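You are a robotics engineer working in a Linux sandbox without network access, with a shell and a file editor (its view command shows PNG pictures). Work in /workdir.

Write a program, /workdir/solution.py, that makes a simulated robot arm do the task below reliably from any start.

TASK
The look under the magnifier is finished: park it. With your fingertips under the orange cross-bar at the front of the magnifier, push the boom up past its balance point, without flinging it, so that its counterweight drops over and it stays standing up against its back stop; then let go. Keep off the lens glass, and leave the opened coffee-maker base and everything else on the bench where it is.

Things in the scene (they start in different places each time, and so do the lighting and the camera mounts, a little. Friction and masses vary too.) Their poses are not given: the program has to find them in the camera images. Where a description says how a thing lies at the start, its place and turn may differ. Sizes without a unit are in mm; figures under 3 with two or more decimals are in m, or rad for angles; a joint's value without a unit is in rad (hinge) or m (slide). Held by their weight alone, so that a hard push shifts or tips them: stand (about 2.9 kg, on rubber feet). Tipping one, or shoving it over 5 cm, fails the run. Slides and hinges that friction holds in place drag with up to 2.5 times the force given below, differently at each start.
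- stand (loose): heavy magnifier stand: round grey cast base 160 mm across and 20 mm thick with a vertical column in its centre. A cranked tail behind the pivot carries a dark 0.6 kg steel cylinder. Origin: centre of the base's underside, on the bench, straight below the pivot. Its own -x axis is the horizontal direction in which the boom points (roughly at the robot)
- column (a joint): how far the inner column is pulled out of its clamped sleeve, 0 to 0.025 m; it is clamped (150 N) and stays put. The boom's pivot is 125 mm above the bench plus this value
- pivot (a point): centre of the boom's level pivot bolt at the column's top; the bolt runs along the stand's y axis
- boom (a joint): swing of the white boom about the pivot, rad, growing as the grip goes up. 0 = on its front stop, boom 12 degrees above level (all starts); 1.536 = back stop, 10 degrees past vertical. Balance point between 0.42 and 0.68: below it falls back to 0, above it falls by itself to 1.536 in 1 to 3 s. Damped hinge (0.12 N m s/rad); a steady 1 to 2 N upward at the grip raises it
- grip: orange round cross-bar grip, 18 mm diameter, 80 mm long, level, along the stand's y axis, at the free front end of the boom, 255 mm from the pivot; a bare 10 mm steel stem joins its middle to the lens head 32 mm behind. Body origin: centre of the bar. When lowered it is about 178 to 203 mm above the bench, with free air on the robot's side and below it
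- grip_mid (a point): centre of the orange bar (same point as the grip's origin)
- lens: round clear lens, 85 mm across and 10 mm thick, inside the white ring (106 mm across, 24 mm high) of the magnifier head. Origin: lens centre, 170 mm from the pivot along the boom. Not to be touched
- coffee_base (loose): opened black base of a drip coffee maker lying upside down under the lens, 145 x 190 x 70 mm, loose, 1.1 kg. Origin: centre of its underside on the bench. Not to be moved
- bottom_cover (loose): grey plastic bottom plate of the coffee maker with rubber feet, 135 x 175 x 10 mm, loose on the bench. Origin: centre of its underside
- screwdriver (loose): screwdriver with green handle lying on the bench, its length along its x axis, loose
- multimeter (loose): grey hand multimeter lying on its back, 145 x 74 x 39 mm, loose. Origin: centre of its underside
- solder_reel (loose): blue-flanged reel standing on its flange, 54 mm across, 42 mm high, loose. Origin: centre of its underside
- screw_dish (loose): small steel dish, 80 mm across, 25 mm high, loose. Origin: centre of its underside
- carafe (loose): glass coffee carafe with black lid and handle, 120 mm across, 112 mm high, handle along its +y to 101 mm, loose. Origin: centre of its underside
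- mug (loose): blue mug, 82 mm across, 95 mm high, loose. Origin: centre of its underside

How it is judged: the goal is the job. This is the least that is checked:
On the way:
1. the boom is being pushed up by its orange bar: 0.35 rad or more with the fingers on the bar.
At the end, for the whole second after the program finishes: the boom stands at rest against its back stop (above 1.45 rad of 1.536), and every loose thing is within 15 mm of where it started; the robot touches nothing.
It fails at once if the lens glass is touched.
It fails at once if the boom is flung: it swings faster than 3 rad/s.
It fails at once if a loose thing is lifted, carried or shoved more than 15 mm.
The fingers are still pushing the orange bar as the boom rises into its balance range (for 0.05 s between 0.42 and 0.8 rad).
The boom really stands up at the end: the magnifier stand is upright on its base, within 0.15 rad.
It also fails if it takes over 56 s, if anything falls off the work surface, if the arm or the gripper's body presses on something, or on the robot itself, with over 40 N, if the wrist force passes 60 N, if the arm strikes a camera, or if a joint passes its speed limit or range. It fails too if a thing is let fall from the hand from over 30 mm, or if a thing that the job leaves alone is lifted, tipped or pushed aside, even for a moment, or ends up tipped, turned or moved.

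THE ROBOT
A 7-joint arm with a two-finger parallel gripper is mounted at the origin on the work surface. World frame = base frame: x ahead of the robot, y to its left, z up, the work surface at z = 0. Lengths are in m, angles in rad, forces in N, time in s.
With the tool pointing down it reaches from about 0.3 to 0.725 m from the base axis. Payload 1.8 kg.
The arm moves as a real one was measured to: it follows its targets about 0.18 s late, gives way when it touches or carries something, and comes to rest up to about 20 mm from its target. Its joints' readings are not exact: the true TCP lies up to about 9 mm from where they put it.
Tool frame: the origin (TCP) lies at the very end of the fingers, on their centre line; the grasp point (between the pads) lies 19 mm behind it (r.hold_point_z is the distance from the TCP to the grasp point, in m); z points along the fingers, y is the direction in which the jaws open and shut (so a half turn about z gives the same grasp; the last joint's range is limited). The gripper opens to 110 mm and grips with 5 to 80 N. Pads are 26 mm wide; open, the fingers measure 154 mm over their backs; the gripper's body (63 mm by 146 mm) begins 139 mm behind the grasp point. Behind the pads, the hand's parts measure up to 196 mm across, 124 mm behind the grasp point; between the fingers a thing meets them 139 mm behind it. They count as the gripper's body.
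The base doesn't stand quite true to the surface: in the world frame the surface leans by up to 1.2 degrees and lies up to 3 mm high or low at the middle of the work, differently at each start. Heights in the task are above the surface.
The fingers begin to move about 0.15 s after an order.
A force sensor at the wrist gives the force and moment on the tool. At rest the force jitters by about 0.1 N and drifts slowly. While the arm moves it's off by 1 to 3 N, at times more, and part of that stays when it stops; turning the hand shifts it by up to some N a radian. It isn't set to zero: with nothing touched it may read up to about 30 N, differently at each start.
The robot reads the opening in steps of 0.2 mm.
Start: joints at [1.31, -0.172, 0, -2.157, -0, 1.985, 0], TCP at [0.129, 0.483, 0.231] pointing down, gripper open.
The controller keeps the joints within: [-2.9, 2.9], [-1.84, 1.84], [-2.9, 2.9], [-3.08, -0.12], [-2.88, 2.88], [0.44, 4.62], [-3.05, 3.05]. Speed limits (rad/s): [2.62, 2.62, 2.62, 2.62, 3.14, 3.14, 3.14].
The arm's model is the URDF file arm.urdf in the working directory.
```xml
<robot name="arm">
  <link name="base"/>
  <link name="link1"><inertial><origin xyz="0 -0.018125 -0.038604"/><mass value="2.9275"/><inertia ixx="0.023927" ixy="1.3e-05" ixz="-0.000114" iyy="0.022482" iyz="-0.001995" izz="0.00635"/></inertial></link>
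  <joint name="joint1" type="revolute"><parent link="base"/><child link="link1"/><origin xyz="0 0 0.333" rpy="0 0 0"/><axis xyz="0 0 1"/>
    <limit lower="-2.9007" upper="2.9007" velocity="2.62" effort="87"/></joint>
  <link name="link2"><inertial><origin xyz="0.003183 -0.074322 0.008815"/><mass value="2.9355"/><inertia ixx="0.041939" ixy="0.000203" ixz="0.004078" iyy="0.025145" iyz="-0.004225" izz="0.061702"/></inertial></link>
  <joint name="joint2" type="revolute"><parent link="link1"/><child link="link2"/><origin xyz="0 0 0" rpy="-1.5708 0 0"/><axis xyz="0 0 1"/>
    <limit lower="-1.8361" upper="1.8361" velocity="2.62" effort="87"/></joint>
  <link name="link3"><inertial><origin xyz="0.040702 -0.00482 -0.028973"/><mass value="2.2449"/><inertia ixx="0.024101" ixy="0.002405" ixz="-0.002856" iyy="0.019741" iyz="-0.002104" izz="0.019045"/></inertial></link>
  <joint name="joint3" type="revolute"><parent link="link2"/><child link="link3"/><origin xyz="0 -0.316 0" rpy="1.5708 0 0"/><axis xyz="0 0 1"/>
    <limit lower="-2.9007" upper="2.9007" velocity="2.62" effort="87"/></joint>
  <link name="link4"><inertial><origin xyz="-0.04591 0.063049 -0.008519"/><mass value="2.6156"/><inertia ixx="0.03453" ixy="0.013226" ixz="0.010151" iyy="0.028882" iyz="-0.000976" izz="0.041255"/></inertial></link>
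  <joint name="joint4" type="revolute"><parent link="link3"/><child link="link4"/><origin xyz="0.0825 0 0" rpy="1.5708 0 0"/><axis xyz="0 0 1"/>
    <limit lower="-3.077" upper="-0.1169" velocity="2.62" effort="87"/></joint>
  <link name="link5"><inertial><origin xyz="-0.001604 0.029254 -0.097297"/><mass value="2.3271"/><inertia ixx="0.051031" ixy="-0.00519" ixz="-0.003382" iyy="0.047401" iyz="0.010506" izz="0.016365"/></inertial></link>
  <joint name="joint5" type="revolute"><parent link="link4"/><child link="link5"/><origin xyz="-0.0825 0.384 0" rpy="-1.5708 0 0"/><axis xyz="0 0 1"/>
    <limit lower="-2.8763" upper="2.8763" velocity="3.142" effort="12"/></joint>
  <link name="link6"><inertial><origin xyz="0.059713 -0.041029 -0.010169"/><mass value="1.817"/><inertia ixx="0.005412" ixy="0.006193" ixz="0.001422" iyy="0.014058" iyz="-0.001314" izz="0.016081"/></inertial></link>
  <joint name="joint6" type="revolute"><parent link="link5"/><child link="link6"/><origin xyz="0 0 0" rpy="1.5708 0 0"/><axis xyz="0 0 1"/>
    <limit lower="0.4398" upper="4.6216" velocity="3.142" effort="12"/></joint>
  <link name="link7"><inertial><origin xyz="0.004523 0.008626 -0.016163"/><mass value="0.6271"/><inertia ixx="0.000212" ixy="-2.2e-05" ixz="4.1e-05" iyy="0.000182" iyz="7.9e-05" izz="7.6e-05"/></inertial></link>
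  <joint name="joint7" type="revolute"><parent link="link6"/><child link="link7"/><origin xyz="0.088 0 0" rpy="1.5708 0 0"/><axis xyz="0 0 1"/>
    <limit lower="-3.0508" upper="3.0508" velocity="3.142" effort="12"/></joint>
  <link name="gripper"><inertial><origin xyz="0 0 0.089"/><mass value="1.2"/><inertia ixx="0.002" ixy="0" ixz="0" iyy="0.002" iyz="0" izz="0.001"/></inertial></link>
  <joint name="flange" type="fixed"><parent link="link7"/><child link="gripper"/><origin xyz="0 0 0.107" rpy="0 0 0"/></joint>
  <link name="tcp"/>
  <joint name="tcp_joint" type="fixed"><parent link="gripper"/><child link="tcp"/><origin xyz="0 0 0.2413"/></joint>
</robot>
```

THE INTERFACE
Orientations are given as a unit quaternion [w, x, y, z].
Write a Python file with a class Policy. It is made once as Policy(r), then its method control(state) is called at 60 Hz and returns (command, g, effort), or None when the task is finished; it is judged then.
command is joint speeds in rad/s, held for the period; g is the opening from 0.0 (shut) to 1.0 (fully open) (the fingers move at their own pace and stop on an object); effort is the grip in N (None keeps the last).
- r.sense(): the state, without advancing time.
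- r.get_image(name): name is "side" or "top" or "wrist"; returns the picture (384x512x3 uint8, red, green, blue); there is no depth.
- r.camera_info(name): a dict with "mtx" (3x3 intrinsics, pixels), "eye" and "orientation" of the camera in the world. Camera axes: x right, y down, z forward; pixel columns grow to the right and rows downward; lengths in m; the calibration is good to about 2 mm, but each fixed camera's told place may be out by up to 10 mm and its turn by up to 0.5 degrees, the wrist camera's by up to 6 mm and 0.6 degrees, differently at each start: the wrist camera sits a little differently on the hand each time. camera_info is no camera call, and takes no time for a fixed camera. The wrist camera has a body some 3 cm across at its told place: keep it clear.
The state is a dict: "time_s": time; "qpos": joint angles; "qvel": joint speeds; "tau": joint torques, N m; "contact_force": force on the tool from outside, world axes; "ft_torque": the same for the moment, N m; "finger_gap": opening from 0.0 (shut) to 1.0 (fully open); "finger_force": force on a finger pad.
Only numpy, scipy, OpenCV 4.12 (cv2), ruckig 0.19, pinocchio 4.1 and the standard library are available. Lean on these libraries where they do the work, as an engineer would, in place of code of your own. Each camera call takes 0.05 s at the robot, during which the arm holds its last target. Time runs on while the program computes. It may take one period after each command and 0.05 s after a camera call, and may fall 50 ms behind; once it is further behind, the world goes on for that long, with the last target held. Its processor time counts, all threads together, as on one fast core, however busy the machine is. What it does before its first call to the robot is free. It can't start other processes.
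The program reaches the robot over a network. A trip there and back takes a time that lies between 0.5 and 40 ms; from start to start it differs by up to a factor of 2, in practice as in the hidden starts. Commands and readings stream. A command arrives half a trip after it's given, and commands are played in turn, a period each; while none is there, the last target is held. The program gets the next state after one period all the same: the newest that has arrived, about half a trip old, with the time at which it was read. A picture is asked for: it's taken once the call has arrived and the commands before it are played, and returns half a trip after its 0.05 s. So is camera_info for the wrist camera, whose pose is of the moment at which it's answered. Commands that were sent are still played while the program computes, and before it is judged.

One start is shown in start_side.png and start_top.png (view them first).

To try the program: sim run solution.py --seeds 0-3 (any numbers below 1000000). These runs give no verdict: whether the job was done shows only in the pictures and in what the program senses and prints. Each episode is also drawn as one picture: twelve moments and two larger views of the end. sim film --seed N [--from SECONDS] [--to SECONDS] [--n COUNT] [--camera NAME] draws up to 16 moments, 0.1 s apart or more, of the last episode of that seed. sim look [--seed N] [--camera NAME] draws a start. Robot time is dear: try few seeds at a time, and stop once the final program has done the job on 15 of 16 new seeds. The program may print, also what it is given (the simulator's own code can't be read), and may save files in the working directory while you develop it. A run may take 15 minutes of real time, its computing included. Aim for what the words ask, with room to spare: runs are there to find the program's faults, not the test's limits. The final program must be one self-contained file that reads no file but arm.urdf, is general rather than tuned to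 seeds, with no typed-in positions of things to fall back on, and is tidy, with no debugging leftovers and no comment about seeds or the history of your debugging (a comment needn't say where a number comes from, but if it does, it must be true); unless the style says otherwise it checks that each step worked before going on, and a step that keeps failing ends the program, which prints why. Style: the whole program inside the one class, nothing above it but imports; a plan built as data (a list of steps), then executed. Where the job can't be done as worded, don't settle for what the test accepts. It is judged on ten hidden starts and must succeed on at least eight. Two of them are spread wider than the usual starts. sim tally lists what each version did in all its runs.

View /workdir/start_side.png

View /workdir/start_top.png

```bash
cd /workdir; ls -la; sim --help; sim run --help; sim look --help; sim film --help; nproc; python3 -V
```

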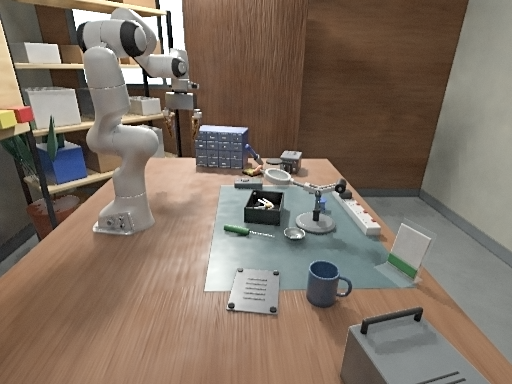

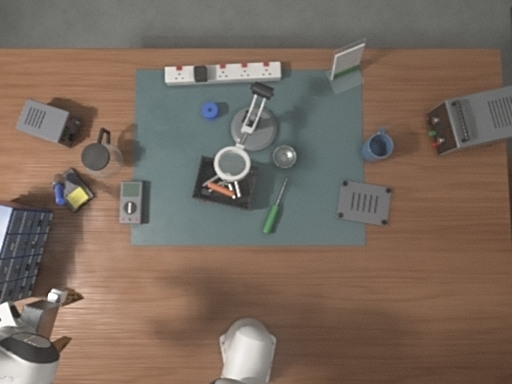

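```text
total 544
drwxr-xr-x  3 agent agent   4096 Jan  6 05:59 .
drwxr-xr-x 23 root  root    4096 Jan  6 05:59 ..
-rw-r--r--  1 agent agent   3548 Jan  1  1970 arm.urdf
drwxr-xr-x  2 agent agent   4096 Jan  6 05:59 pics
-rw-r--r--  1 agent agent 275730 Jan  1  1970 start_side.png
-rw-r--r--  1 agent agent 259450 Jan  1  1970 start_top.png
usage: sim [-h] {run,look,film,tally} ...

positional arguments:
  {run,look,film,tally}

options:
  -h, --help            show this help message and exit
usage: sim run [-h] [--seeds SEEDS] [--film] program

positional arguments:
  program

options:
  -h, --help     show this help message and exit
  --seeds SEEDS
  --film
usage: sim look [-h] [--seed SEED] [--camera CAMERA]

options:
  -h, --help       show this help message and exit
  --seed SEED
  --camera CAMERA
usage: sim film [-h] [--seed SEED] [--from START] [--to STOP] [--n N]
                [--camera CAMERA]

options:
  -h, --help       show this help message and exit
  --seed SEED
  --from START
  --to STOP
  --n N
  --camera CAMERA
4
Python 3.13.15
```

```bash
cd /workdir; ls pics; for s in 0 1 2 3 4 5; do sim look --seed $s; done; sim look --seed 0 --camera wrist; ls pics; python3 -c "import cv2,pinocchio,ruckig,scipy;print('ok')"; python3 -c "import matplotlib"
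```

```text
picture: /workdir/pics/look_1.png
picture: /workdir/pics/look_2.png
picture: /workdir/pics/look_3.png
picture: /workdir/pics/look_4.png
picture: /workdir/pics/look_5.png
picture: /workdir/pics/look_6.png
picture: /workdir/pics/look_7.png
look_1.png
look_2.png
look_3.png
look_4.png
look_5.png
look_6.png
look_7.png
ok
Traceback (most recent call last):
  File "<string>", line 1, in <module>
    import matplotlib
ModuleNotFoundError: No module named 'matplotlib'
```

View /workdir/pics/look_1.png

View /workdir/pics/look_2.png

View /workdir/pics/look_7.png

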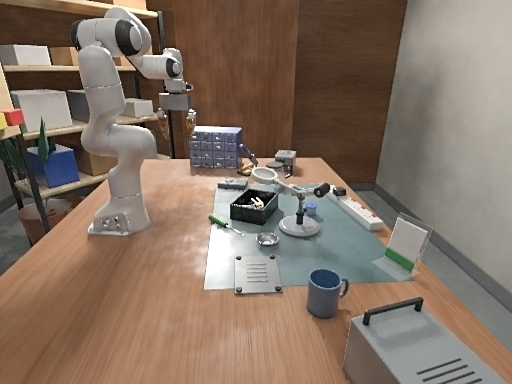

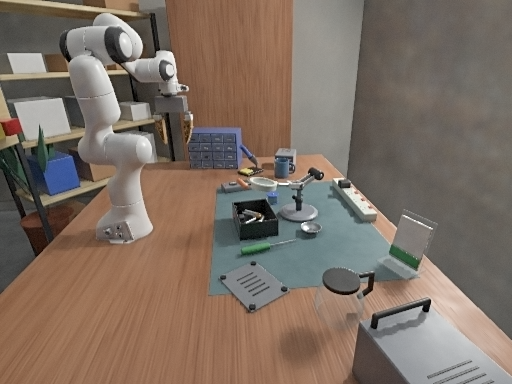

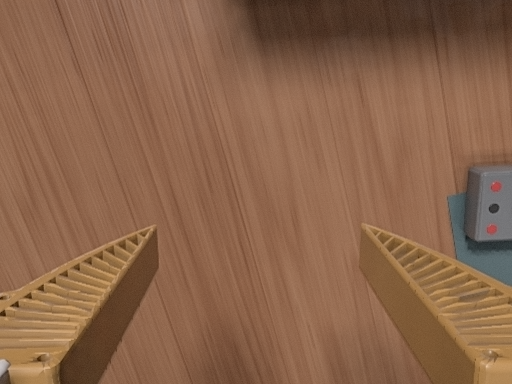

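```bash
cd /workdir; mkdir -p dev; cat > dev/probe0.py <<'E'
import numpy as np
class Policy:
    def __init__(s,r):
        s.r=r
    def control(s,st):
        np.set_printoptions(precision=4,suppress=True)
        print(st, s.r.hold_point_z, [a for a in dir(s.r) if a[0]!='_'])
        for c in ("side","top","wrist"): print(c,s.r.camera_info(c))
        return None
E
sim run dev/probe0.py --seeds 0
for s in 0 1 2 3 4 5 6 7 8 9 10 11; do sim look --seed $s --camera top; done
python3 - <<'E'
import cv2,numpy as np
ims=[cv2.imread(f'pics/look_{i}.png') for i in range(8,20)]
ims=[cv2.resize(i[60:260,150:350],None,fx=2.2,fy=2.2,interpolation=cv2.INTER_CUBIC) for i in ims]
cv2.imwrite('dev/m.png',np.vstack([np.hstack(ims[k*4:k*4+4]) for k in range(3)]))
E
```

View /workdir/dev/m.png

```text
seed 0: ran (1.31 s)
  peaks (forces smoothed over 0.04 s; joint_speed as a share of its limit): {'wrist_N': 0.03, 'joint_speed': 0.0}
  printed:
    {'time_s': 0.0, 'qpos': array([ 1.31  , -0.1696,  0.    , -2.1573, -0.    ,  1.9851,  0.    ]), 'qvel': array([-0.0026, -0.001 , -0.0025, -0.0003,  0.0013,  0.0041,  0.0003]), 'tau': array([ -0.0915, -27.6691,  -0.2668,  25.2851,   0.7344,   2.6503,
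             0.0744]), 'contact_force': array([  6.854 ,  13.2112, -22.1312]), 'ft_torque': array([ 0.3471, -0.4298, -0.1513]), 'finger_force': 0.0, 'finger_gap': 1.0004524886877828} 0.0189 ['PlanningError', 'camera_info', 'get_image', 'hold_point_z', 'sense']
    side {'mtx': array([[302.4661,   0.    , 257.5444],
           [  0.    , 302.4661, 192.7534],
           [  0.    ,   0.    ,   1.    ]]), 'eye': array([ 0.4029, -1.0922,  0.5675]), 'orientation': array([-0.5583,  0.8286, -0.0327,  0.0248])}
    top {'mtx': array([[392.5572,   0.    , 258.7383],
           [  0.    , 392.5572, 191.4924],
           [  0.    ,   0.    ,   1.    ]]), 'eye': array([ 0.3835, -0.0501,  1.348 ]), 'orientation': array([ 0.0348, -0.7026,  0.7101, -0.0284])}
    wrist {'mtx': array([[425.6232,   0.    , 253.2564],
           [  0.    , 425.6232, 195.1458],
           [  0.    ,   0.    ,   1.    ]]), 'eye': array([0.1486, 0.5594, 0.4502]), 'orientation': array([ 0.1189,  0.9843, -0.1293, -0.0158])}
1 run
picture: /workdir/pics/look_8.png
picture: /workdir/pics/look_9.png
picture: /workdir/pics/look_10.png
picture: /workdir/pics/look_11.png
picture: /workdir/pics/look_12.png
picture: /workdir/pics/look_13.png
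picture: /workdir/pics/look_14.png
picture: /workdir/pics/look_15.png
picture: /workdir/pics/look_16.png
picture: /workdir/pics/look_17.png
picture: /workdir/pics/look_18.png
picture: /workdir/pics/look_19.png
```

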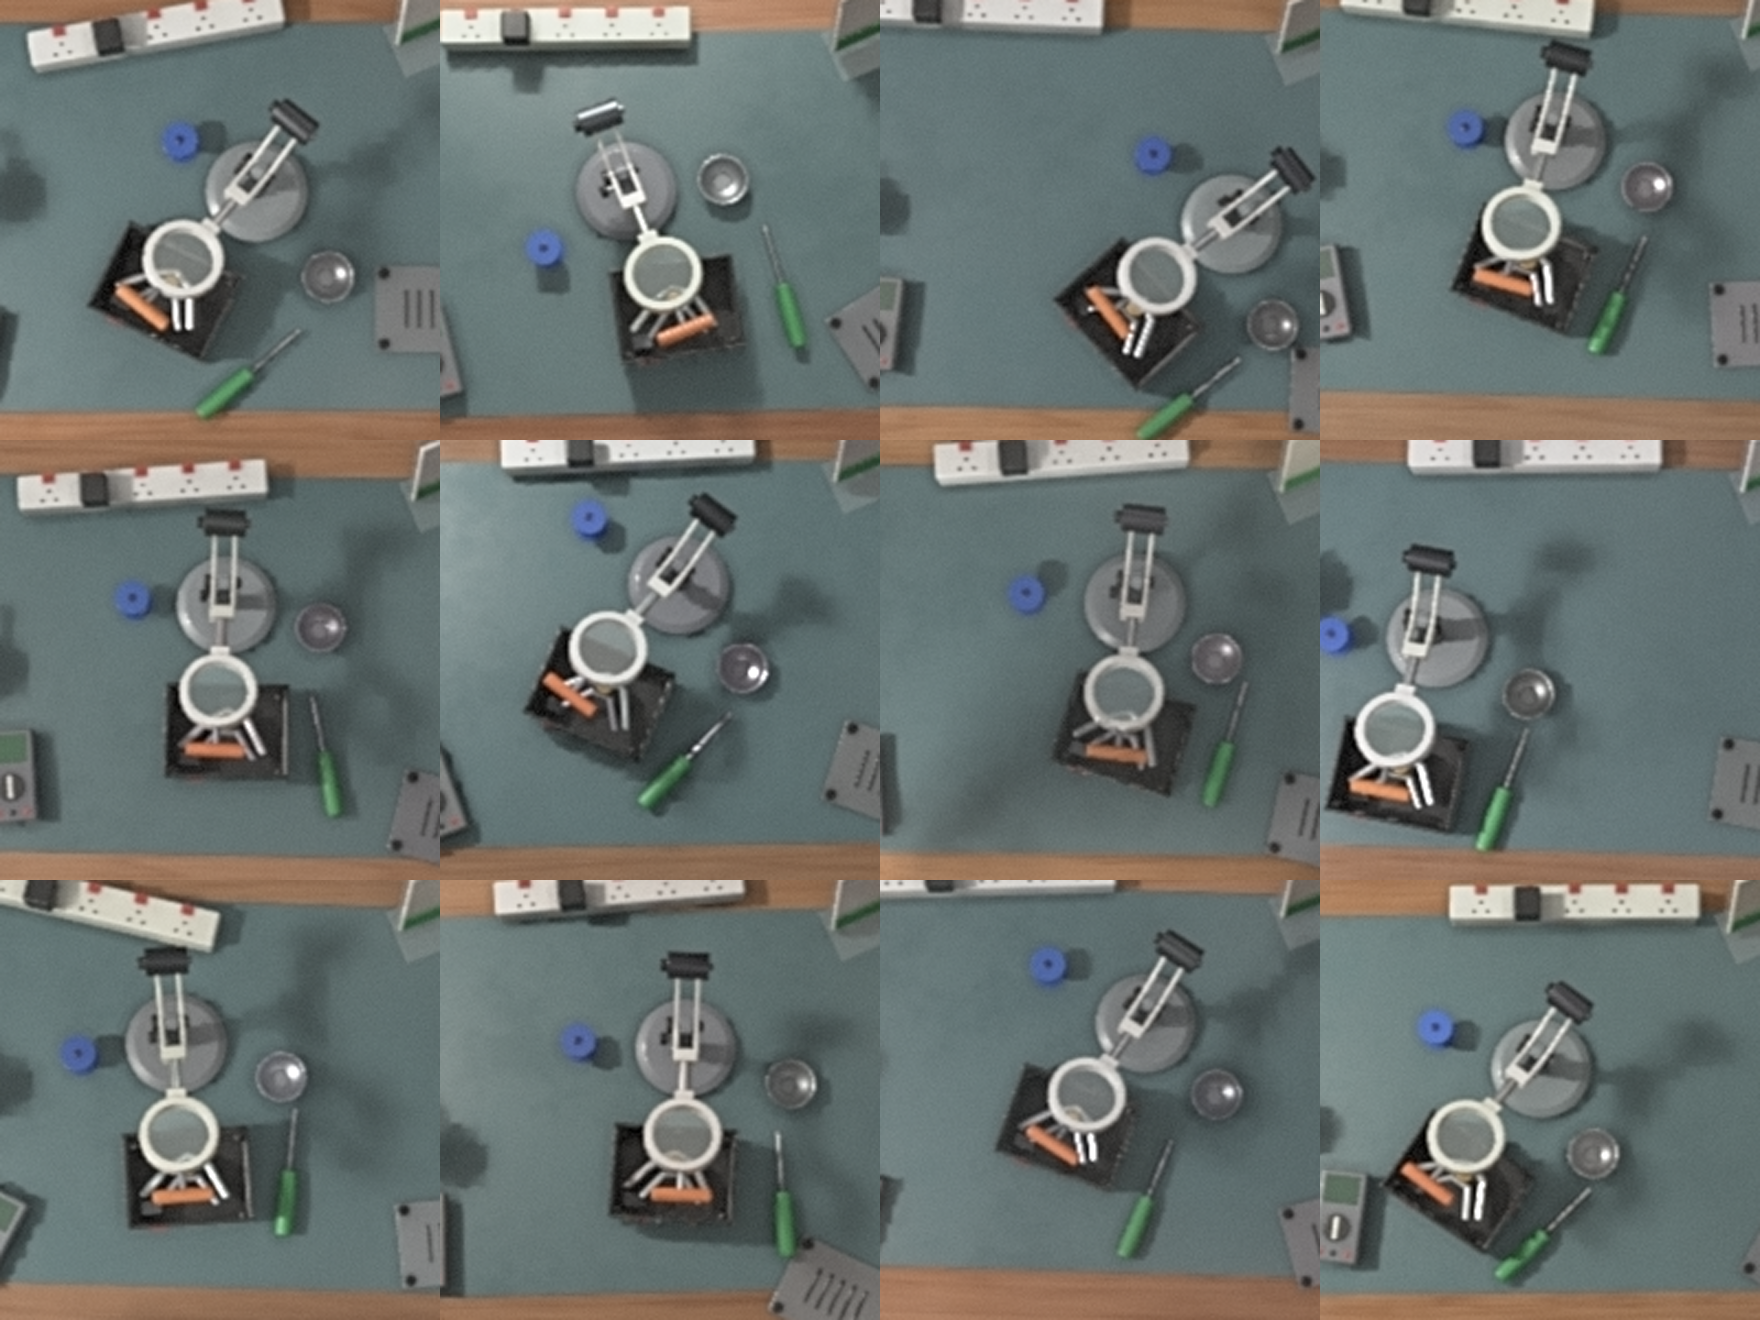

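```bash
cd /workdir; for s in $(seq 12 47); do sim look --seed $s --camera top >/dev/null; done; ls pics | wc -l
cat > dev/top.py <<'E'
import cv2,numpy as np
from scipy.spatial.transform import Rotation as Ro
K=np.array([[392.5572,0,258.7383],[0,392.5572,191.4924],[0,0,1]]);eye=np.array([0.3835,-0.0501,1.348]);R=Ro.from_quat([0.0348,-0.7026,0.7101,-0.0284],scalar_first=True).as_matrix()
def back(px,z):
    d=np.c_[px,np.ones(len(px))]@np.linalg.inv(K).T@R.T
    return eye+d*((z-eye[2])/d[:,2:])
for i in range(8,56):
    im=cv2.imread(f'pics/look_{i}.png');hsv=cv2.cvtColor(im,cv2.COLOR_BGR2HSV)
    m=((hsv[...,0]>=4)&(hsv[...,0]<=20)&(hsv[...,1]>90)&(hsv[...,2]>90)).astype(np.uint8)
    n,l,st,c=cv2.connectedComponentsWithStats(m)
    for k in range(1,n):
        if 60<st[k,4]<400:
            px=np.argwhere(l==k)[:,::-1];P=back(px,.19)[:,:2];w,v=np.linalg.eigh(np.cov(P.T));L=np.sqrt(12*w)
            if .06<L[1]<.1 and L[0]<.03:
                a=v[:,0]*np.sign(v[0,0]);p=P.mean(0)
                print(i-8,p.round(3),L.round(3),'yaw',np.degrees(np.arctan2(a[1],a[0])).round(),'piv',(p+.249*a).round(2),np.median(hsv[l==k],0),'wood',np.median(hsv[270:300,300:400].reshape(-1,3),0))
E
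python3 dev/top.py
```

```text
55
0 [0.465 0.09 ] [0.022 0.078] yaw -39.0 piv [ 0.66 -0.07] [ 11. 119. 190.] wood [ 12. 119. 136.]
1 [ 0.433 -0.046] [0.019 0.072] yaw 20.0 piv [0.67 0.04] [ 10. 116. 175.] wood [ 12. 115. 139.]
2 [ 0.458 -0.025] [0.021 0.075] yaw -54.0 piv [ 0.6  -0.23] [ 11. 125. 184.] wood [ 13. 116. 145.]
3 [0.499 0.036] [0.021 0.078] yaw -17.0 piv [ 0.74 -0.04] [ 11. 125. 193.] wood [ 13. 101. 138.]
4 [0.65  0.673] [0.019 0.092] yaw 4.0 piv [0.9  0.69] [ 12.  94. 156.] wood [ 12. 106. 151.]
4 [ 0.461 -0.006] [0.021 0.077] yaw -3.0 piv [ 0.71 -0.02] [  9. 126. 178.] wood [ 12. 106. 151.]
5 [0.537 0.108] [0.02  0.083] yaw -38.0 piv [ 0.73 -0.05] [  9. 125. 188.] wood [ 13. 107. 129.]
6 [ 0.456 -0.035] [0.018 0.072] yaw -7.0 piv [ 0.7  -0.06] [ 11. 114. 151.] wood [ 13. 116. 113.]
7 [0.409 0.201] [0.022 0.079] yaw -11.0 piv [0.65 0.15] [ 11. 120. 195.] wood [ 11.  95. 134.]
8 [0.454 0.037] [0.02  0.079] yaw 3.0 piv [0.7  0.05] [ 11.  124.5 188. ] wood [ 13. 103. 128.]
8 [0.115 0.574] [0.025 0.081] yaw 67.0 piv [0.21 0.8 ] [ 13. 103. 103.] wood [ 13. 103. 128.]
9 [0.884 0.718] [0.01  0.072] yaw 1.0 piv [1.13 0.72] [ 13.  92. 198.] wood [ 13. 109. 136.]
9 [ 0.454 -0.042] [0.021 0.079] yaw -3.0 piv [ 0.7  -0.05] [ 10.  129.  179.5] wood [ 13. 109. 136.]
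10 [0.548 0.611] [0.014 0.065] yaw -3.0 piv [0.8 0.6] [ 11.  93. 185.] wood [ 12. 112. 142.]
10 [0.522 0.05 ] [0.021 0.074] yaw -35.0 piv [ 0.73 -0.09] [  9.  119.  179.5] wood [ 12. 112. 142.]
10 [0.217 0.618] [0.015 0.079] yaw 15.0 piv [0.46 0.68] [ 11.   94.5 143.5] wood [ 12. 112. 142.]
11 [0.471 0.138] [0.021 0.082] yaw -37.0 piv [ 0.67 -0.01] [ 10. 125. 181.] wood [ 13. 121. 143.]
12 [0.359 0.245] [0.02 0.08] yaw -3.0 piv [0.61 0.23] [ 11. 117. 180.] wood [ 12. 116. 135.]
13 [0.482 0.372] [0.021 0.088] yaw -8.0 piv [0.73 0.34] [ 11.  93. 150.] wood [ 12. 101. 135.]
13 [0.476 0.077] [0.019 0.081] yaw -14.0 piv [0.72 0.02] [ 11. 117. 174.] wood [ 12. 101. 135.]
14 [ 0.453 -0.214] [0.02  0.082] yaw 18.0 piv [ 0.69 -0.14] [ 10.  127.5 173. ] wood [ 13. 107. 129.]
15 [0.401 0.199] [0.021 0.082] yaw -16.0 piv [0.64 0.13] [  9. 113. 169.] wood [ 12. 110. 137.]
16 [0.73  0.336] [0.03  0.078] yaw 74.0 piv [0.8  0.57] [ 12.  95. 185.] wood [ 12. 117. 140.]
16 [ 0.442 -0.139] [0.02 0.08] yaw 5.0 piv [ 0.69 -0.12] [  9.  126.  171.5] wood [ 12. 117. 140.]
17 [0.547 0.406] [0.013 0.066] yaw -2.0 piv [0.8 0.4] [ 12.  93. 120.] wood [ 12.  94. 114.]
17 [ 0.461 -0.066] [0.019 0.078] yaw -3.0 piv [ 0.71 -0.08] [  9. 120. 179.] wood [ 12.  94. 114.]
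18 [0.653 0.541] [0.015 0.072] yaw -25.0 piv [0.88 0.43] [ 13.  97. 106.] wood [ 13. 106. 139.]
18 [0.452 0.026] [0.019 0.078] yaw -5.0 piv [0.7 0. ] [ 10. 126. 177.] wood [ 13. 106. 139.]
18 [0.169 0.536] [0.025 0.061] yaw 75.0 piv [0.24 0.78] [ 13. 100.  95.] wood [ 13. 106. 139.]
19 [0.452 0.69 ] [0.011 0.08 ] yaw -11.0 piv [0.7  0.64] [ 11. 100. 144.] wood [ 12. 110. 143.]
19 [0.387 0.239] [0.021 0.083] yaw -16.0 piv [0.63 0.17] [  9.  120.  172.5] wood [ 12. 110. 143.]
20 [ 0.439 -0.081] [0.02  0.082] yaw 15.0 piv [ 0.68 -0.02] [ 11. 123. 181.] wood [ 11.  96. 141.]
21 [0.463 0.24 ] [0.021 0.082] yaw -30.0 piv [0.68 0.11] [ 10. 114. 174.] wood [ 12. 111. 145.]
21 [0.141 0.629] [0.021 0.075] yaw -6.0 piv [0.39 0.6 ] [ 12.  93. 105.] wood [ 12. 111. 145.]
22 [ 0.464 -0.203] [0.021 0.085] yaw 8.0 piv [ 0.71 -0.17] [ 11. 123. 191.] wood [ 11. 105. 113.]
23 [0.515 0.075] [0.02  0.081] yaw -28.0 piv [ 0.74 -0.04] [  9. 123. 182.] wood [ 13. 101. 139.]
23 [0.145 0.543] [0.023 0.066] yaw 66.0 piv [0.25 0.77] [ 13. 105.  98.] wood [ 13. 101. 139.]
24 [ 0.442 -0.045] [0.021 0.077] yaw -13.0 piv [ 0.68 -0.1 ] [ 10. 122. 176.] wood [ 13. 116. 143.]
25 [ 0.423 -0.17 ] [0.02  0.078] yaw -12.0 piv [ 0.67 -0.22] [  9. 119. 169.] wood [ 12. 106. 134.]
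26 [0.698 0.446] [0.025 0.071] yaw 80.0 piv [0.74 0.69] [ 13.  96. 101.] wood [ 14. 110. 140.]
26 [ 0.476 -0.056] [0.02  0.074] yaw 23.0 piv [0.71 0.04] [ 11. 122. 177.] wood [ 14. 110. 140.]
27 [ 0.486 -0.116] [0.022 0.07 ] yaw -14.0 piv [ 0.73 -0.18] [  9. 123. 186.] wood [ 12. 109. 126.]
27 [0.162 0.534] [0.023 0.076] yaw 72.0 piv [0.24 0.77] [ 11.   97.5 126. ] wood [ 12. 109. 126.]
28 [0.461 0.101] [0.021 0.078] yaw -28.0 piv [ 0.68 -0.02] [ 10. 121. 188.] wood [ 13. 123. 123.]
28 [0.118 0.526] [0.025 0.088] yaw 70.0 piv [0.21 0.76] [ 13.  98. 129.] wood [ 13. 123. 123.]
29 [0.459 0.044] [0.021 0.078] yaw -26.0 piv [ 0.68 -0.06] [ 10. 128. 183.] wood [ 14. 112. 150.]
30 [ 0.429 -0.096] [0.02  0.081] yaw -6.0 piv [ 0.68 -0.12] [ 10. 126. 172.] wood [ 12. 120. 141.]
31 [ 0.44 -0.03] [0.021 0.078] yaw -24.0 piv [ 0.67 -0.13] [  9. 126. 182.] wood [ 12.  96. 135.]
31 [0.386 0.382] [0.015 0.06 ] yaw -2.0 piv [0.63 0.37] [ 11.  93. 155.] wood [ 12.  96. 135.]
32 [0.467 0.149] [0.022 0.082] yaw -5.0 piv [0.72 0.13] [ 11. 124. 183.] wood [ 12. 112. 143.]
33 [ 0.463 -0.034] [0.021 0.082] yaw -10.0 piv [ 0.71 -0.08] [ 10.  125.  188.5] wood [ 13. 119. 145.]
34 [0.453 0.12 ] [0.022 0.076] yaw -8.0 piv [0.7  0.09] [ 10. 119. 182.] wood [ 12. 111. 124.]
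34 [0.125 0.553] [0.028 0.077] yaw 70.0 piv [0.21 0.79] [ 11. 101. 134.] wood [ 12. 111. 124.]
35 [ 0.468 -0.03 ] [0.019 0.071] yaw 21.0 piv [0.7  0.06] [  9. 117. 164.] wood [ 12. 106. 144.]
36 [0.445 0.062] [0.021 0.073] yaw -8.0 piv [0.69 0.03] [ 11. 119. 186.] wood [ 12. 115. 136.]
37 [0.424 0.009] [0.019 0.077] yaw 33.0 piv [0.63 0.14] [ 11. 125. 151.] wood [ 14. 119. 120.]
38 [ 0.438 -0.189] [0.02  0.083] yaw -8.0 piv [ 0.69 -0.22] [ 11. 120. 170.] wood [ 12. 116. 146.]
39 [0.433 0.089] [0.021 0.081] yaw -11.0 piv [0.68 0.04] [  9. 128. 180.] wood [ 12. 116. 141.]
40 [0.52  0.115] [0.023 0.079] yaw -40.0 piv [ 0.71 -0.04] [  9.  108.5 166.5] wood [ 11. 108. 115.]
40 [0.093 0.523] [0.024 0.078] yaw 73.0 piv [0.16 0.76] [ 11. 101. 120.] wood [ 11. 108. 115.]
41 [ 0.51  -0.056] [0.02  0.076] yaw 28.0 piv [0.73 0.06] [  9.  116.  171.5] wood [ 11. 119. 138.]
42 [0.783 0.361] [0.023 0.064] yaw 77.0 piv [0.84 0.6 ] [ 11.  92. 189.] wood [ 12. 114. 136.]
42 [0.46  0.025] [0.021 0.072] yaw -6.0 piv [ 0.71 -0.  ] [  9. 113. 180.] wood [ 12. 114. 136.]
43 [0.664 0.475] [0.022 0.078] yaw 62.0 piv [0.78 0.7 ] [12. 96. 99.] wood [ 12. 109. 136.]
43 [0.476 0.696] [0.011 0.076] yaw -12.0 piv [0.72 0.65] [ 10.  98. 122.] wood [ 12. 109. 136.]
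43 [ 0.448 -0.218] [0.02  0.083] yaw 16.0 piv [ 0.69 -0.15] [ 11. 125. 168.] wood [ 12. 109. 136.]
44 [0.436 0.081] [0.021 0.077] yaw 22.0 piv [0.67 0.18] [ 10. 125. 185.] wood [ 13. 106. 142.]
44 [0.435 0.685] [0.007 0.079] yaw -9.0 piv [0.68 0.65] [ 10.  95. 110.] wood [ 13. 106. 142.]
45 [0.461 0.015] [0.019 0.08 ] yaw 13.0 piv [0.7  0.07] [  9.  126.  146.5] wood [ 12. 111. 138.]
45 [0.113 0.545] [0.027 0.086] yaw 69.0 piv [0.2  0.78] [ 12. 102. 135.] wood [ 12. 111. 138.]
46 [0.456 0.135] [0.02 0.08] yaw 14.0 piv [0.7 0.2] [ 10. 122. 181.] wood [ 14. 100. 151.]
47 [0.476 0.131] [0.022 0.078] yaw -35.0 piv [ 0.68 -0.01] [  9. 118. 186.] wood [ 12. 111. 116.]
```

```bash
cd /workdir; cat > dev/ik.py <<'E'
import numpy as np,pinocchio as pin
from scipy.spatial.transform import Rotation as Ro
from scipy.optimize import least_squares
np.set_printoptions(precision=2,suppress=True,linewidth=170)
m=pin.buildModelFromUrdf('arm.urdf');d=m.createData();f=m.getFrameId('tcp')
def fk(q): pin.framesForwardKinematics(m,d,q);return d.oMf[f].copy()
q0=np.array([1.31,-.1696,0,-2.1573,0,1.9851,0]);T=fk(q0);print(T)
Rc=Ro.from_quat([0.1189,0.9843,-0.1293,-0.0158],scalar_first=True).as_matrix()
with np.printoptions(precision=4):print(T.inverse()*pin.SE3(Rc,np.array([0.1486,0.5594,0.4502])))
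lo=np.array([-2.9,-1.84,-2.9,-3.08,-2.88,.44,-3.05]);hi=np.array([2.9,1.84,2.9,-.12,2.88,4.62,3.05])
def ik(T,q):
    qn=np.array([np.arctan2(T.translation[1],T.translation[0]),-.4,0,-2.4,0,2.6,.8]);q=qn.copy() if q is None else q
    r=least_squares(lambda q:np.r_[pin.log6(fk(q).actInv(T)).vector,.003*(q-qn)*[1,1,1,1,.5,.5,.3]],q,bounds=(lo,hi));return r.x,np.linalg.norm(r.fun[:6])
def pose(bar,yaw,pitch,beta,th,ov,sg):
    a=np.array([np.cos(yaw),np.sin(yaw),0]);Z=np.array([0,0,1.]);t0=np.radians(12)
    piv=bar+.255*(a*np.cos(t0)-Z*np.sin(t0));b=piv+.255*(-a*np.cos(th)+Z*np.sin(th))
    z=a*np.cos(pitch)-Z*np.sin(pitch);x=a*np.sin(pitch)+Z*np.cos(pitch);p=b-.022*x+ov*z
    R=np.c_[x,np.cross(z,x),z]@Ro.from_euler('x',beta).as_matrix()
    return pin.SE3(R,p)
for bar,yaw in [((.42,0,.178),0),((.45,0,.19),0),((.42,0,.178),33),((.46,0,.19),-54),((.55,0,.19),-48)]:
  for pitch in (35,45,55,65):
    for beta in (-25,0,25):
      q=None;o=[]
      for th,ov in((12,-.05),(12,.02)):
        q,e=ik(pose(np.array(bar),np.radians(yaw),np.radians(pitch),np.radians(beta),np.radians(th),ov,1),q);fk(q);o+=[q.copy(),round(e,3),d.oMi[6].translation.copy()]
      print(bar,yaw,pitch,beta,*o[:3],'|',o[3][3].round(2),o[4])
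E
python3 dev/ik.py
```

```text
  R =
    0.257848     0.966185 -0.000677402
    0.966182    -0.257849  -0.00251021
     -0.0026 -7.24099e-06    -0.999997
  p = 0.128815 0.482697 0.229804

  R =
-0.000476085    -0.971841    -0.235638
           1 -0.000380122 -0.000452673
 0.000350355    -0.235638     0.971841
  p =    0.0786376 -0.000663134    -0.220602

(0.42, 0, 0.178) 0 35 -25 [ 1.53 -1.05 -0.71 -3.08 -1.56  1.47  1.91] 0.056 [0.13 0.12 0.43] | -3.08 0.008
(0.42, 0, 0.178) 0 35 0 [-0.08 -1.07 -0.14 -3.08 -2.88  3.34  2.7 ] 0.019 [ 0.14 -0.04  0.47] | -3.07 0.0
(0.42, 0, 0.178) 0 35 25 [ 0.16 -1.84 -1.81 -3.08 -1.34  2.23 -0.25] 0.061 [ 0.1  -0.17  0.31] | -3.08 0.008
(0.42, 0, 0.178) 0 45 -25 [ 1.59 -1.45 -0.79 -3.08 -1.55  1.2   1.61] 0.017 [0.13 0.08 0.46] | -3.08 0.0
(0.42, 0, 0.178) 0 45 0 [ 0.94 -1.84 -0.97 -3.08 -1.56  1.77  0.85] 0.075 [ 0.14 -0.07  0.45] | -3.04 0.0
(0.42, 0, 0.178) 0 45 25 [-1.59 -1.45  0.79 -3.08  1.55  1.2  -1.61] 0.017 [ 0.13 -0.08  0.46] | -3.08 0.0
(0.42, 0, 0.178) 0 55 -25 [ 0.27 -1.02  0.24 -3.07 -0.63  2.32  0.94] 0.0 [0.13 0.08 0.46] | -3.01 0.0
(0.42, 0, 0.178) 0 55 0 [ 0.93 -1.84 -0.88 -3.08 -1.35  1.67  0.83] 0.011 [ 0.13 -0.06  0.47] | -3.08 0.004
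(0.42, 0, 0.178) 0 55 25 [ 0.24 -1.36 -0.99 -3.08 -0.52  2.36 -0.18] 0.0 [ 0.12 -0.13  0.42] | -3.08 0.001
(0.42, 0, 0.178) 0 65 -25 [ 0.2  -0.85  0.22 -2.9  -0.51  2.23  0.75] 0.0 [0.18 0.09 0.5 ] | -2.91 0.0
(0.42, 0, 0.178) 0 65 0 [ 0.02 -1.06 -0.03 -3.01 -0.04  2.39  0.03] 0.0 [ 0.15 -0.    0.49] | -3.06 0.0
(0.42, 0, 0.178) 0 65 25 [-0.16 -0.86 -0.26 -2.9   0.47  2.24 -0.72] 0.0 [ 0.18 -0.09  0.49] | -2.91 0.0
(0.45, 0, 0.19) 0 35 -25 [ 1.11 -0.92 -0.49 -3.08 -1.56  1.85  1.82] 0.035 [0.15 0.09 0.43] | -3.02 0.0
(0.45, 0, 0.19) 0 35 0 [-0.09 -0.99 -0.27 -3.08 -2.66  3.27  2.35] 0.0 [ 0.15 -0.06  0.45] | -2.98 0.0
(0.45, 0, 0.19) 0 35 25 [ 0.27 -1.84 -1.76 -3.08 -1.42  2.28 -0.12] 0.037 [ 0.12 -0.16  0.32] | -3.08 0.0
(0.45, 0, 0.19) 0 45 -25 [ 0.78 -1.   -0.28 -3.08 -1.27  2.05  1.45] 0.001 [0.14 0.07 0.45] | -2.98 0.0
(0.45, 0, 0.19) 0 45 0 [ 0.82 -1.63 -0.99 -3.08 -1.56  2.02  0.87] 0.045 [ 0.15 -0.07  0.44] | -2.94 0.0
(0.45, 0, 0.19) 0 45 25 [-0.78 -1.    0.28 -3.08  1.27  2.05 -1.45] 0.001 [ 0.14 -0.07  0.45] | -2.98 0.0
(0.45, 0, 0.19) 0 55 -25 [ 0.19 -0.9   0.22 -2.99 -0.68  2.38  0.94] 0.0 [0.16 0.08 0.47] | -2.92 0.0
(0.45, 0, 0.19) 0 55 0 [ 0.43 -1.24 -0.58 -3.08 -0.9   2.4   0.58] 0.0 [ 0.14 -0.05  0.46] | -3.08 0.0
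(0.45, 0, 0.19) 0 55 25 [-0.15 -0.91 -0.27 -2.99  0.63  2.4  -0.91] 0.0 [ 0.16 -0.08  0.47] | -2.92 0.0
(0.45, 0, 0.19) 0 65 -25 [ 0.16 -0.75  0.21 -2.81 -0.54  2.26  0.74] 0.0 [0.21 0.09 0.51] | -2.81 0.0
(0.45, 0, 0.19) 0 65 0 [ 0.02 -0.92 -0.03 -2.92 -0.03  2.44  0.02] 0.0 [ 0.18 -0.    0.5 ] | -2.96 0.0
(0.45, 0, 0.19) 0 65 25 [-0.12 -0.76 -0.25 -2.82  0.51  2.27 -0.71] 0.0 [ 0.2  -0.09  0.51] | -2.82 0.0
(0.42, 0, 0.178) 33 35 -25 [-0.02 -1.04 -0.78 -3.08 -2.88  3.28  1.78] 0.021 [ 0.12 -0.13  0.42] | -3.08 0.016
(0.42, 0, 0.178) 33 35 0 [ 0.12 -1.84 -1.67 -3.08 -1.18  2.13 -0.61] 0.018 [ 0.09 -0.18  0.33] | -3.08 0.001
(0.42, 0, 0.178) 33 35 25 [-0.38 -0.3  -0.46 -2.69  0.86  1.85 -2.11] 0.0 [ 0.2  -0.24  0.42] | -2.66 0.0
(0.42, 0, 0.178) 33 45 -25 [-0.35 -0.94 -0.33 -3.08 -2.39  3.46  1.46] 0.0 [ 0.13 -0.11  0.44] | -3.04 0.0
(0.42, 0, 0.178) 33 45 0 [ 0.27 -1.66 -1.3  -3.08 -0.99  2.19 -0.46] 0.001 [ 0.1  -0.16  0.39] | -3.08 0.0
(0.42, 0, 0.178) 33 45 25 [-0.32 -0.4  -0.42 -2.66  0.73  1.91 -1.83] 0.0 [ 0.22 -0.21  0.46] | -2.65 0.0
(0.42, 0, 0.178) 33 55 -25 [ 0.93 -1.84 -0.92 -3.08 -1.52  1.69  0.38] 0.044 [ 0.14 -0.07  0.46] | -3.06 0.0
(0.42, 0, 0.178) 33 55 0 [-0.2  -0.98 -0.24 -3.02  0.42  2.38 -1.2 ] 0.0 [ 0.15 -0.08  0.47] | -3.04 0.0
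(0.42, 0, 0.178) 33 55 25 [-0.26 -0.42 -0.36 -2.6   0.6   1.92 -1.58] 0.0 [ 0.25 -0.19  0.5 ] | -2.61 0.0
(0.42, 0, 0.178) 33 65 -25 [ 0.57 -1.34 -0.57 -3.08 -1.07  2.14  0.26] 0.001 [ 0.14 -0.03  0.47] | -3.08 0.001
(0.42, 0, 0.178) 33 65 0 [-0.11 -0.87 -0.17 -2.88  0.25  2.3  -0.96] 0.0 [ 0.18 -0.07  0.51] | -2.94 0.0
(0.42, 0, 0.178) 33 65 25 [-0.2  -0.39 -0.29 -2.5   0.49  1.88 -1.35] 0.0 [ 0.28 -0.17  0.52] | -2.54 0.0
(0.46, 0, 0.19) -54 35 -25 [ 0.44  0.11  0.27 -2.2  -0.8   1.54  2.21] 0.0 [0.35 0.3  0.44] | -2.22 0.0
(0.46, 0, 0.19) -54 35 0 [ 0.34 -0.36  0.38 -2.69 -0.95  2.02  2.23] 0.0 [0.22 0.21 0.44] | -2.71 0.0
(0.46, 0, 0.19) -54 35 25 [ 0.73 -0.79 -0.18 -3.08 -1.54  2.23  2.39] 0.007 [0.15 0.09 0.42] | -3.03 0.0
(0.46, 0, 0.19) -54 45 -25 [ 0.37  0.03  0.26 -2.19 -0.7   1.61  2.01] 0.0 [0.36 0.26 0.48] | -2.22 0.0
(0.46, 0, 0.19) -54 45 0 [ 0.27 -0.47  0.32 -2.68 -0.78  2.13  1.97] 0.0 [0.23 0.17 0.48] | -2.71 0.0
(0.46, 0, 0.19) -54 45 25 [ 0.57 -0.93 -0.22 -3.08 -1.36  2.41  2.11] 0.001 [0.16 0.05 0.44] | -3.0 0.0
(0.46, 0, 0.19) -54 55 -25 [ 0.31 -0.03  0.23 -2.15 -0.59  1.65  1.81] 0.0 [0.38 0.23 0.52] | -2.2 0.0
(0.46, 0, 0.19) -54 55 0 [ 0.21 -0.52  0.25 -2.65 -0.59  2.18  1.71] 0.0 [0.25 0.14 0.51] | -2.7 0.0
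(0.46, 0, 0.19) -54 55 25 [ 0.21 -0.95 -0.02 -3.08 -0.8   2.69  1.63] 0.0 [0.16 0.03 0.45] | -3.03 0.0
(0.46, 0, 0.19) -54 65 -25 [ 0.25 -0.04  0.19 -2.1  -0.47  1.65  1.61] 0.0 [0.4  0.19 0.55] | -2.16 0.0
(0.46, 0, 0.19) -54 65 0 [ 0.16 -0.52  0.18 -2.58 -0.4   2.17  1.47] 0.0 [0.27 0.11 0.54] | -2.65 0.0
(0.46, 0, 0.19) -54 65 25 [ 0.09 -0.92  0.06 -3.02 -0.21  2.68  1.14] 0.0 [0.17 0.03 0.47] | -3.08 0.0
(0.55, 0, 0.19) -48 35 -25 [ 0.42  0.21  0.21 -2.08 -0.94  1.63  2.1 ] 0.0 [0.4  0.28 0.44] | -2.06 0.0
(0.55, 0, 0.19) -48 35 0 [ 0.26 -0.22  0.28 -2.58 -1.17  2.16  2.19] 0.0 [0.29 0.18 0.44] | -2.54 0.0
(0.55, 0, 0.19) -48 35 25 [-0.75 -0.88  1.2  -3.08 -0.13  3.45  1.36] 0.0 [0.19 0.07 0.35] | -2.99 0.0
(0.55, 0, 0.19) -48 45 -25 [ 0.36  0.15  0.2  -2.04 -0.82  1.68  1.9 ] 0.0 [0.42 0.26 0.48] | -2.04 0.0
(0.55, 0, 0.19) -48 45 0 [ 0.2  -0.29  0.24 -2.55 -0.95  2.27  1.92] 0.0 [0.3  0.15 0.48] | -2.53 0.0
(0.55, 0, 0.19) -48 45 25 [-0.53 -0.7   0.75 -3.02 -0.35  3.28  1.31] 0.0 [0.21 0.05 0.39] | -2.86 0.0
(0.55, 0, 0.19) -48 55 -25 [ 0.31  0.12  0.17 -1.98 -0.68  1.7   1.69] 0.0 [0.44 0.22 0.51] | -1.99 0.0
(0.55, 0, 0.19) -48 55 0 [ 0.15 -0.31  0.19 -2.49 -0.7   2.31  1.63] 0.0 [0.32 0.12 0.51] | -2.49 0.0
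(0.55, 0, 0.19) -48 55 25 [-0.08 -0.56  0.11 -2.89 -0.7   3.03  1.41] 0.0 [0.24 0.01 0.44] | -2.9 0.0
(0.55, 0, 0.19) -48 65 -25 [ 0.26  0.14  0.14 -1.88 -0.55  1.68  1.49] 0.0 [0.47 0.19 0.54] | -1.92 0.0
(0.55, 0, 0.19) -48 65 0 [ 0.12 -0.29  0.13 -2.4  -0.46  2.27  1.35] 0.0 [0.35 0.1  0.53] | -2.43 0.0
(0.55, 0, 0.19) -48 65 25 [ 0.05 -0.55  0.02 -2.82 -0.11  2.87  0.9 ] 0.0 [0.25 0.02 0.46] | -2.83 0.0
```

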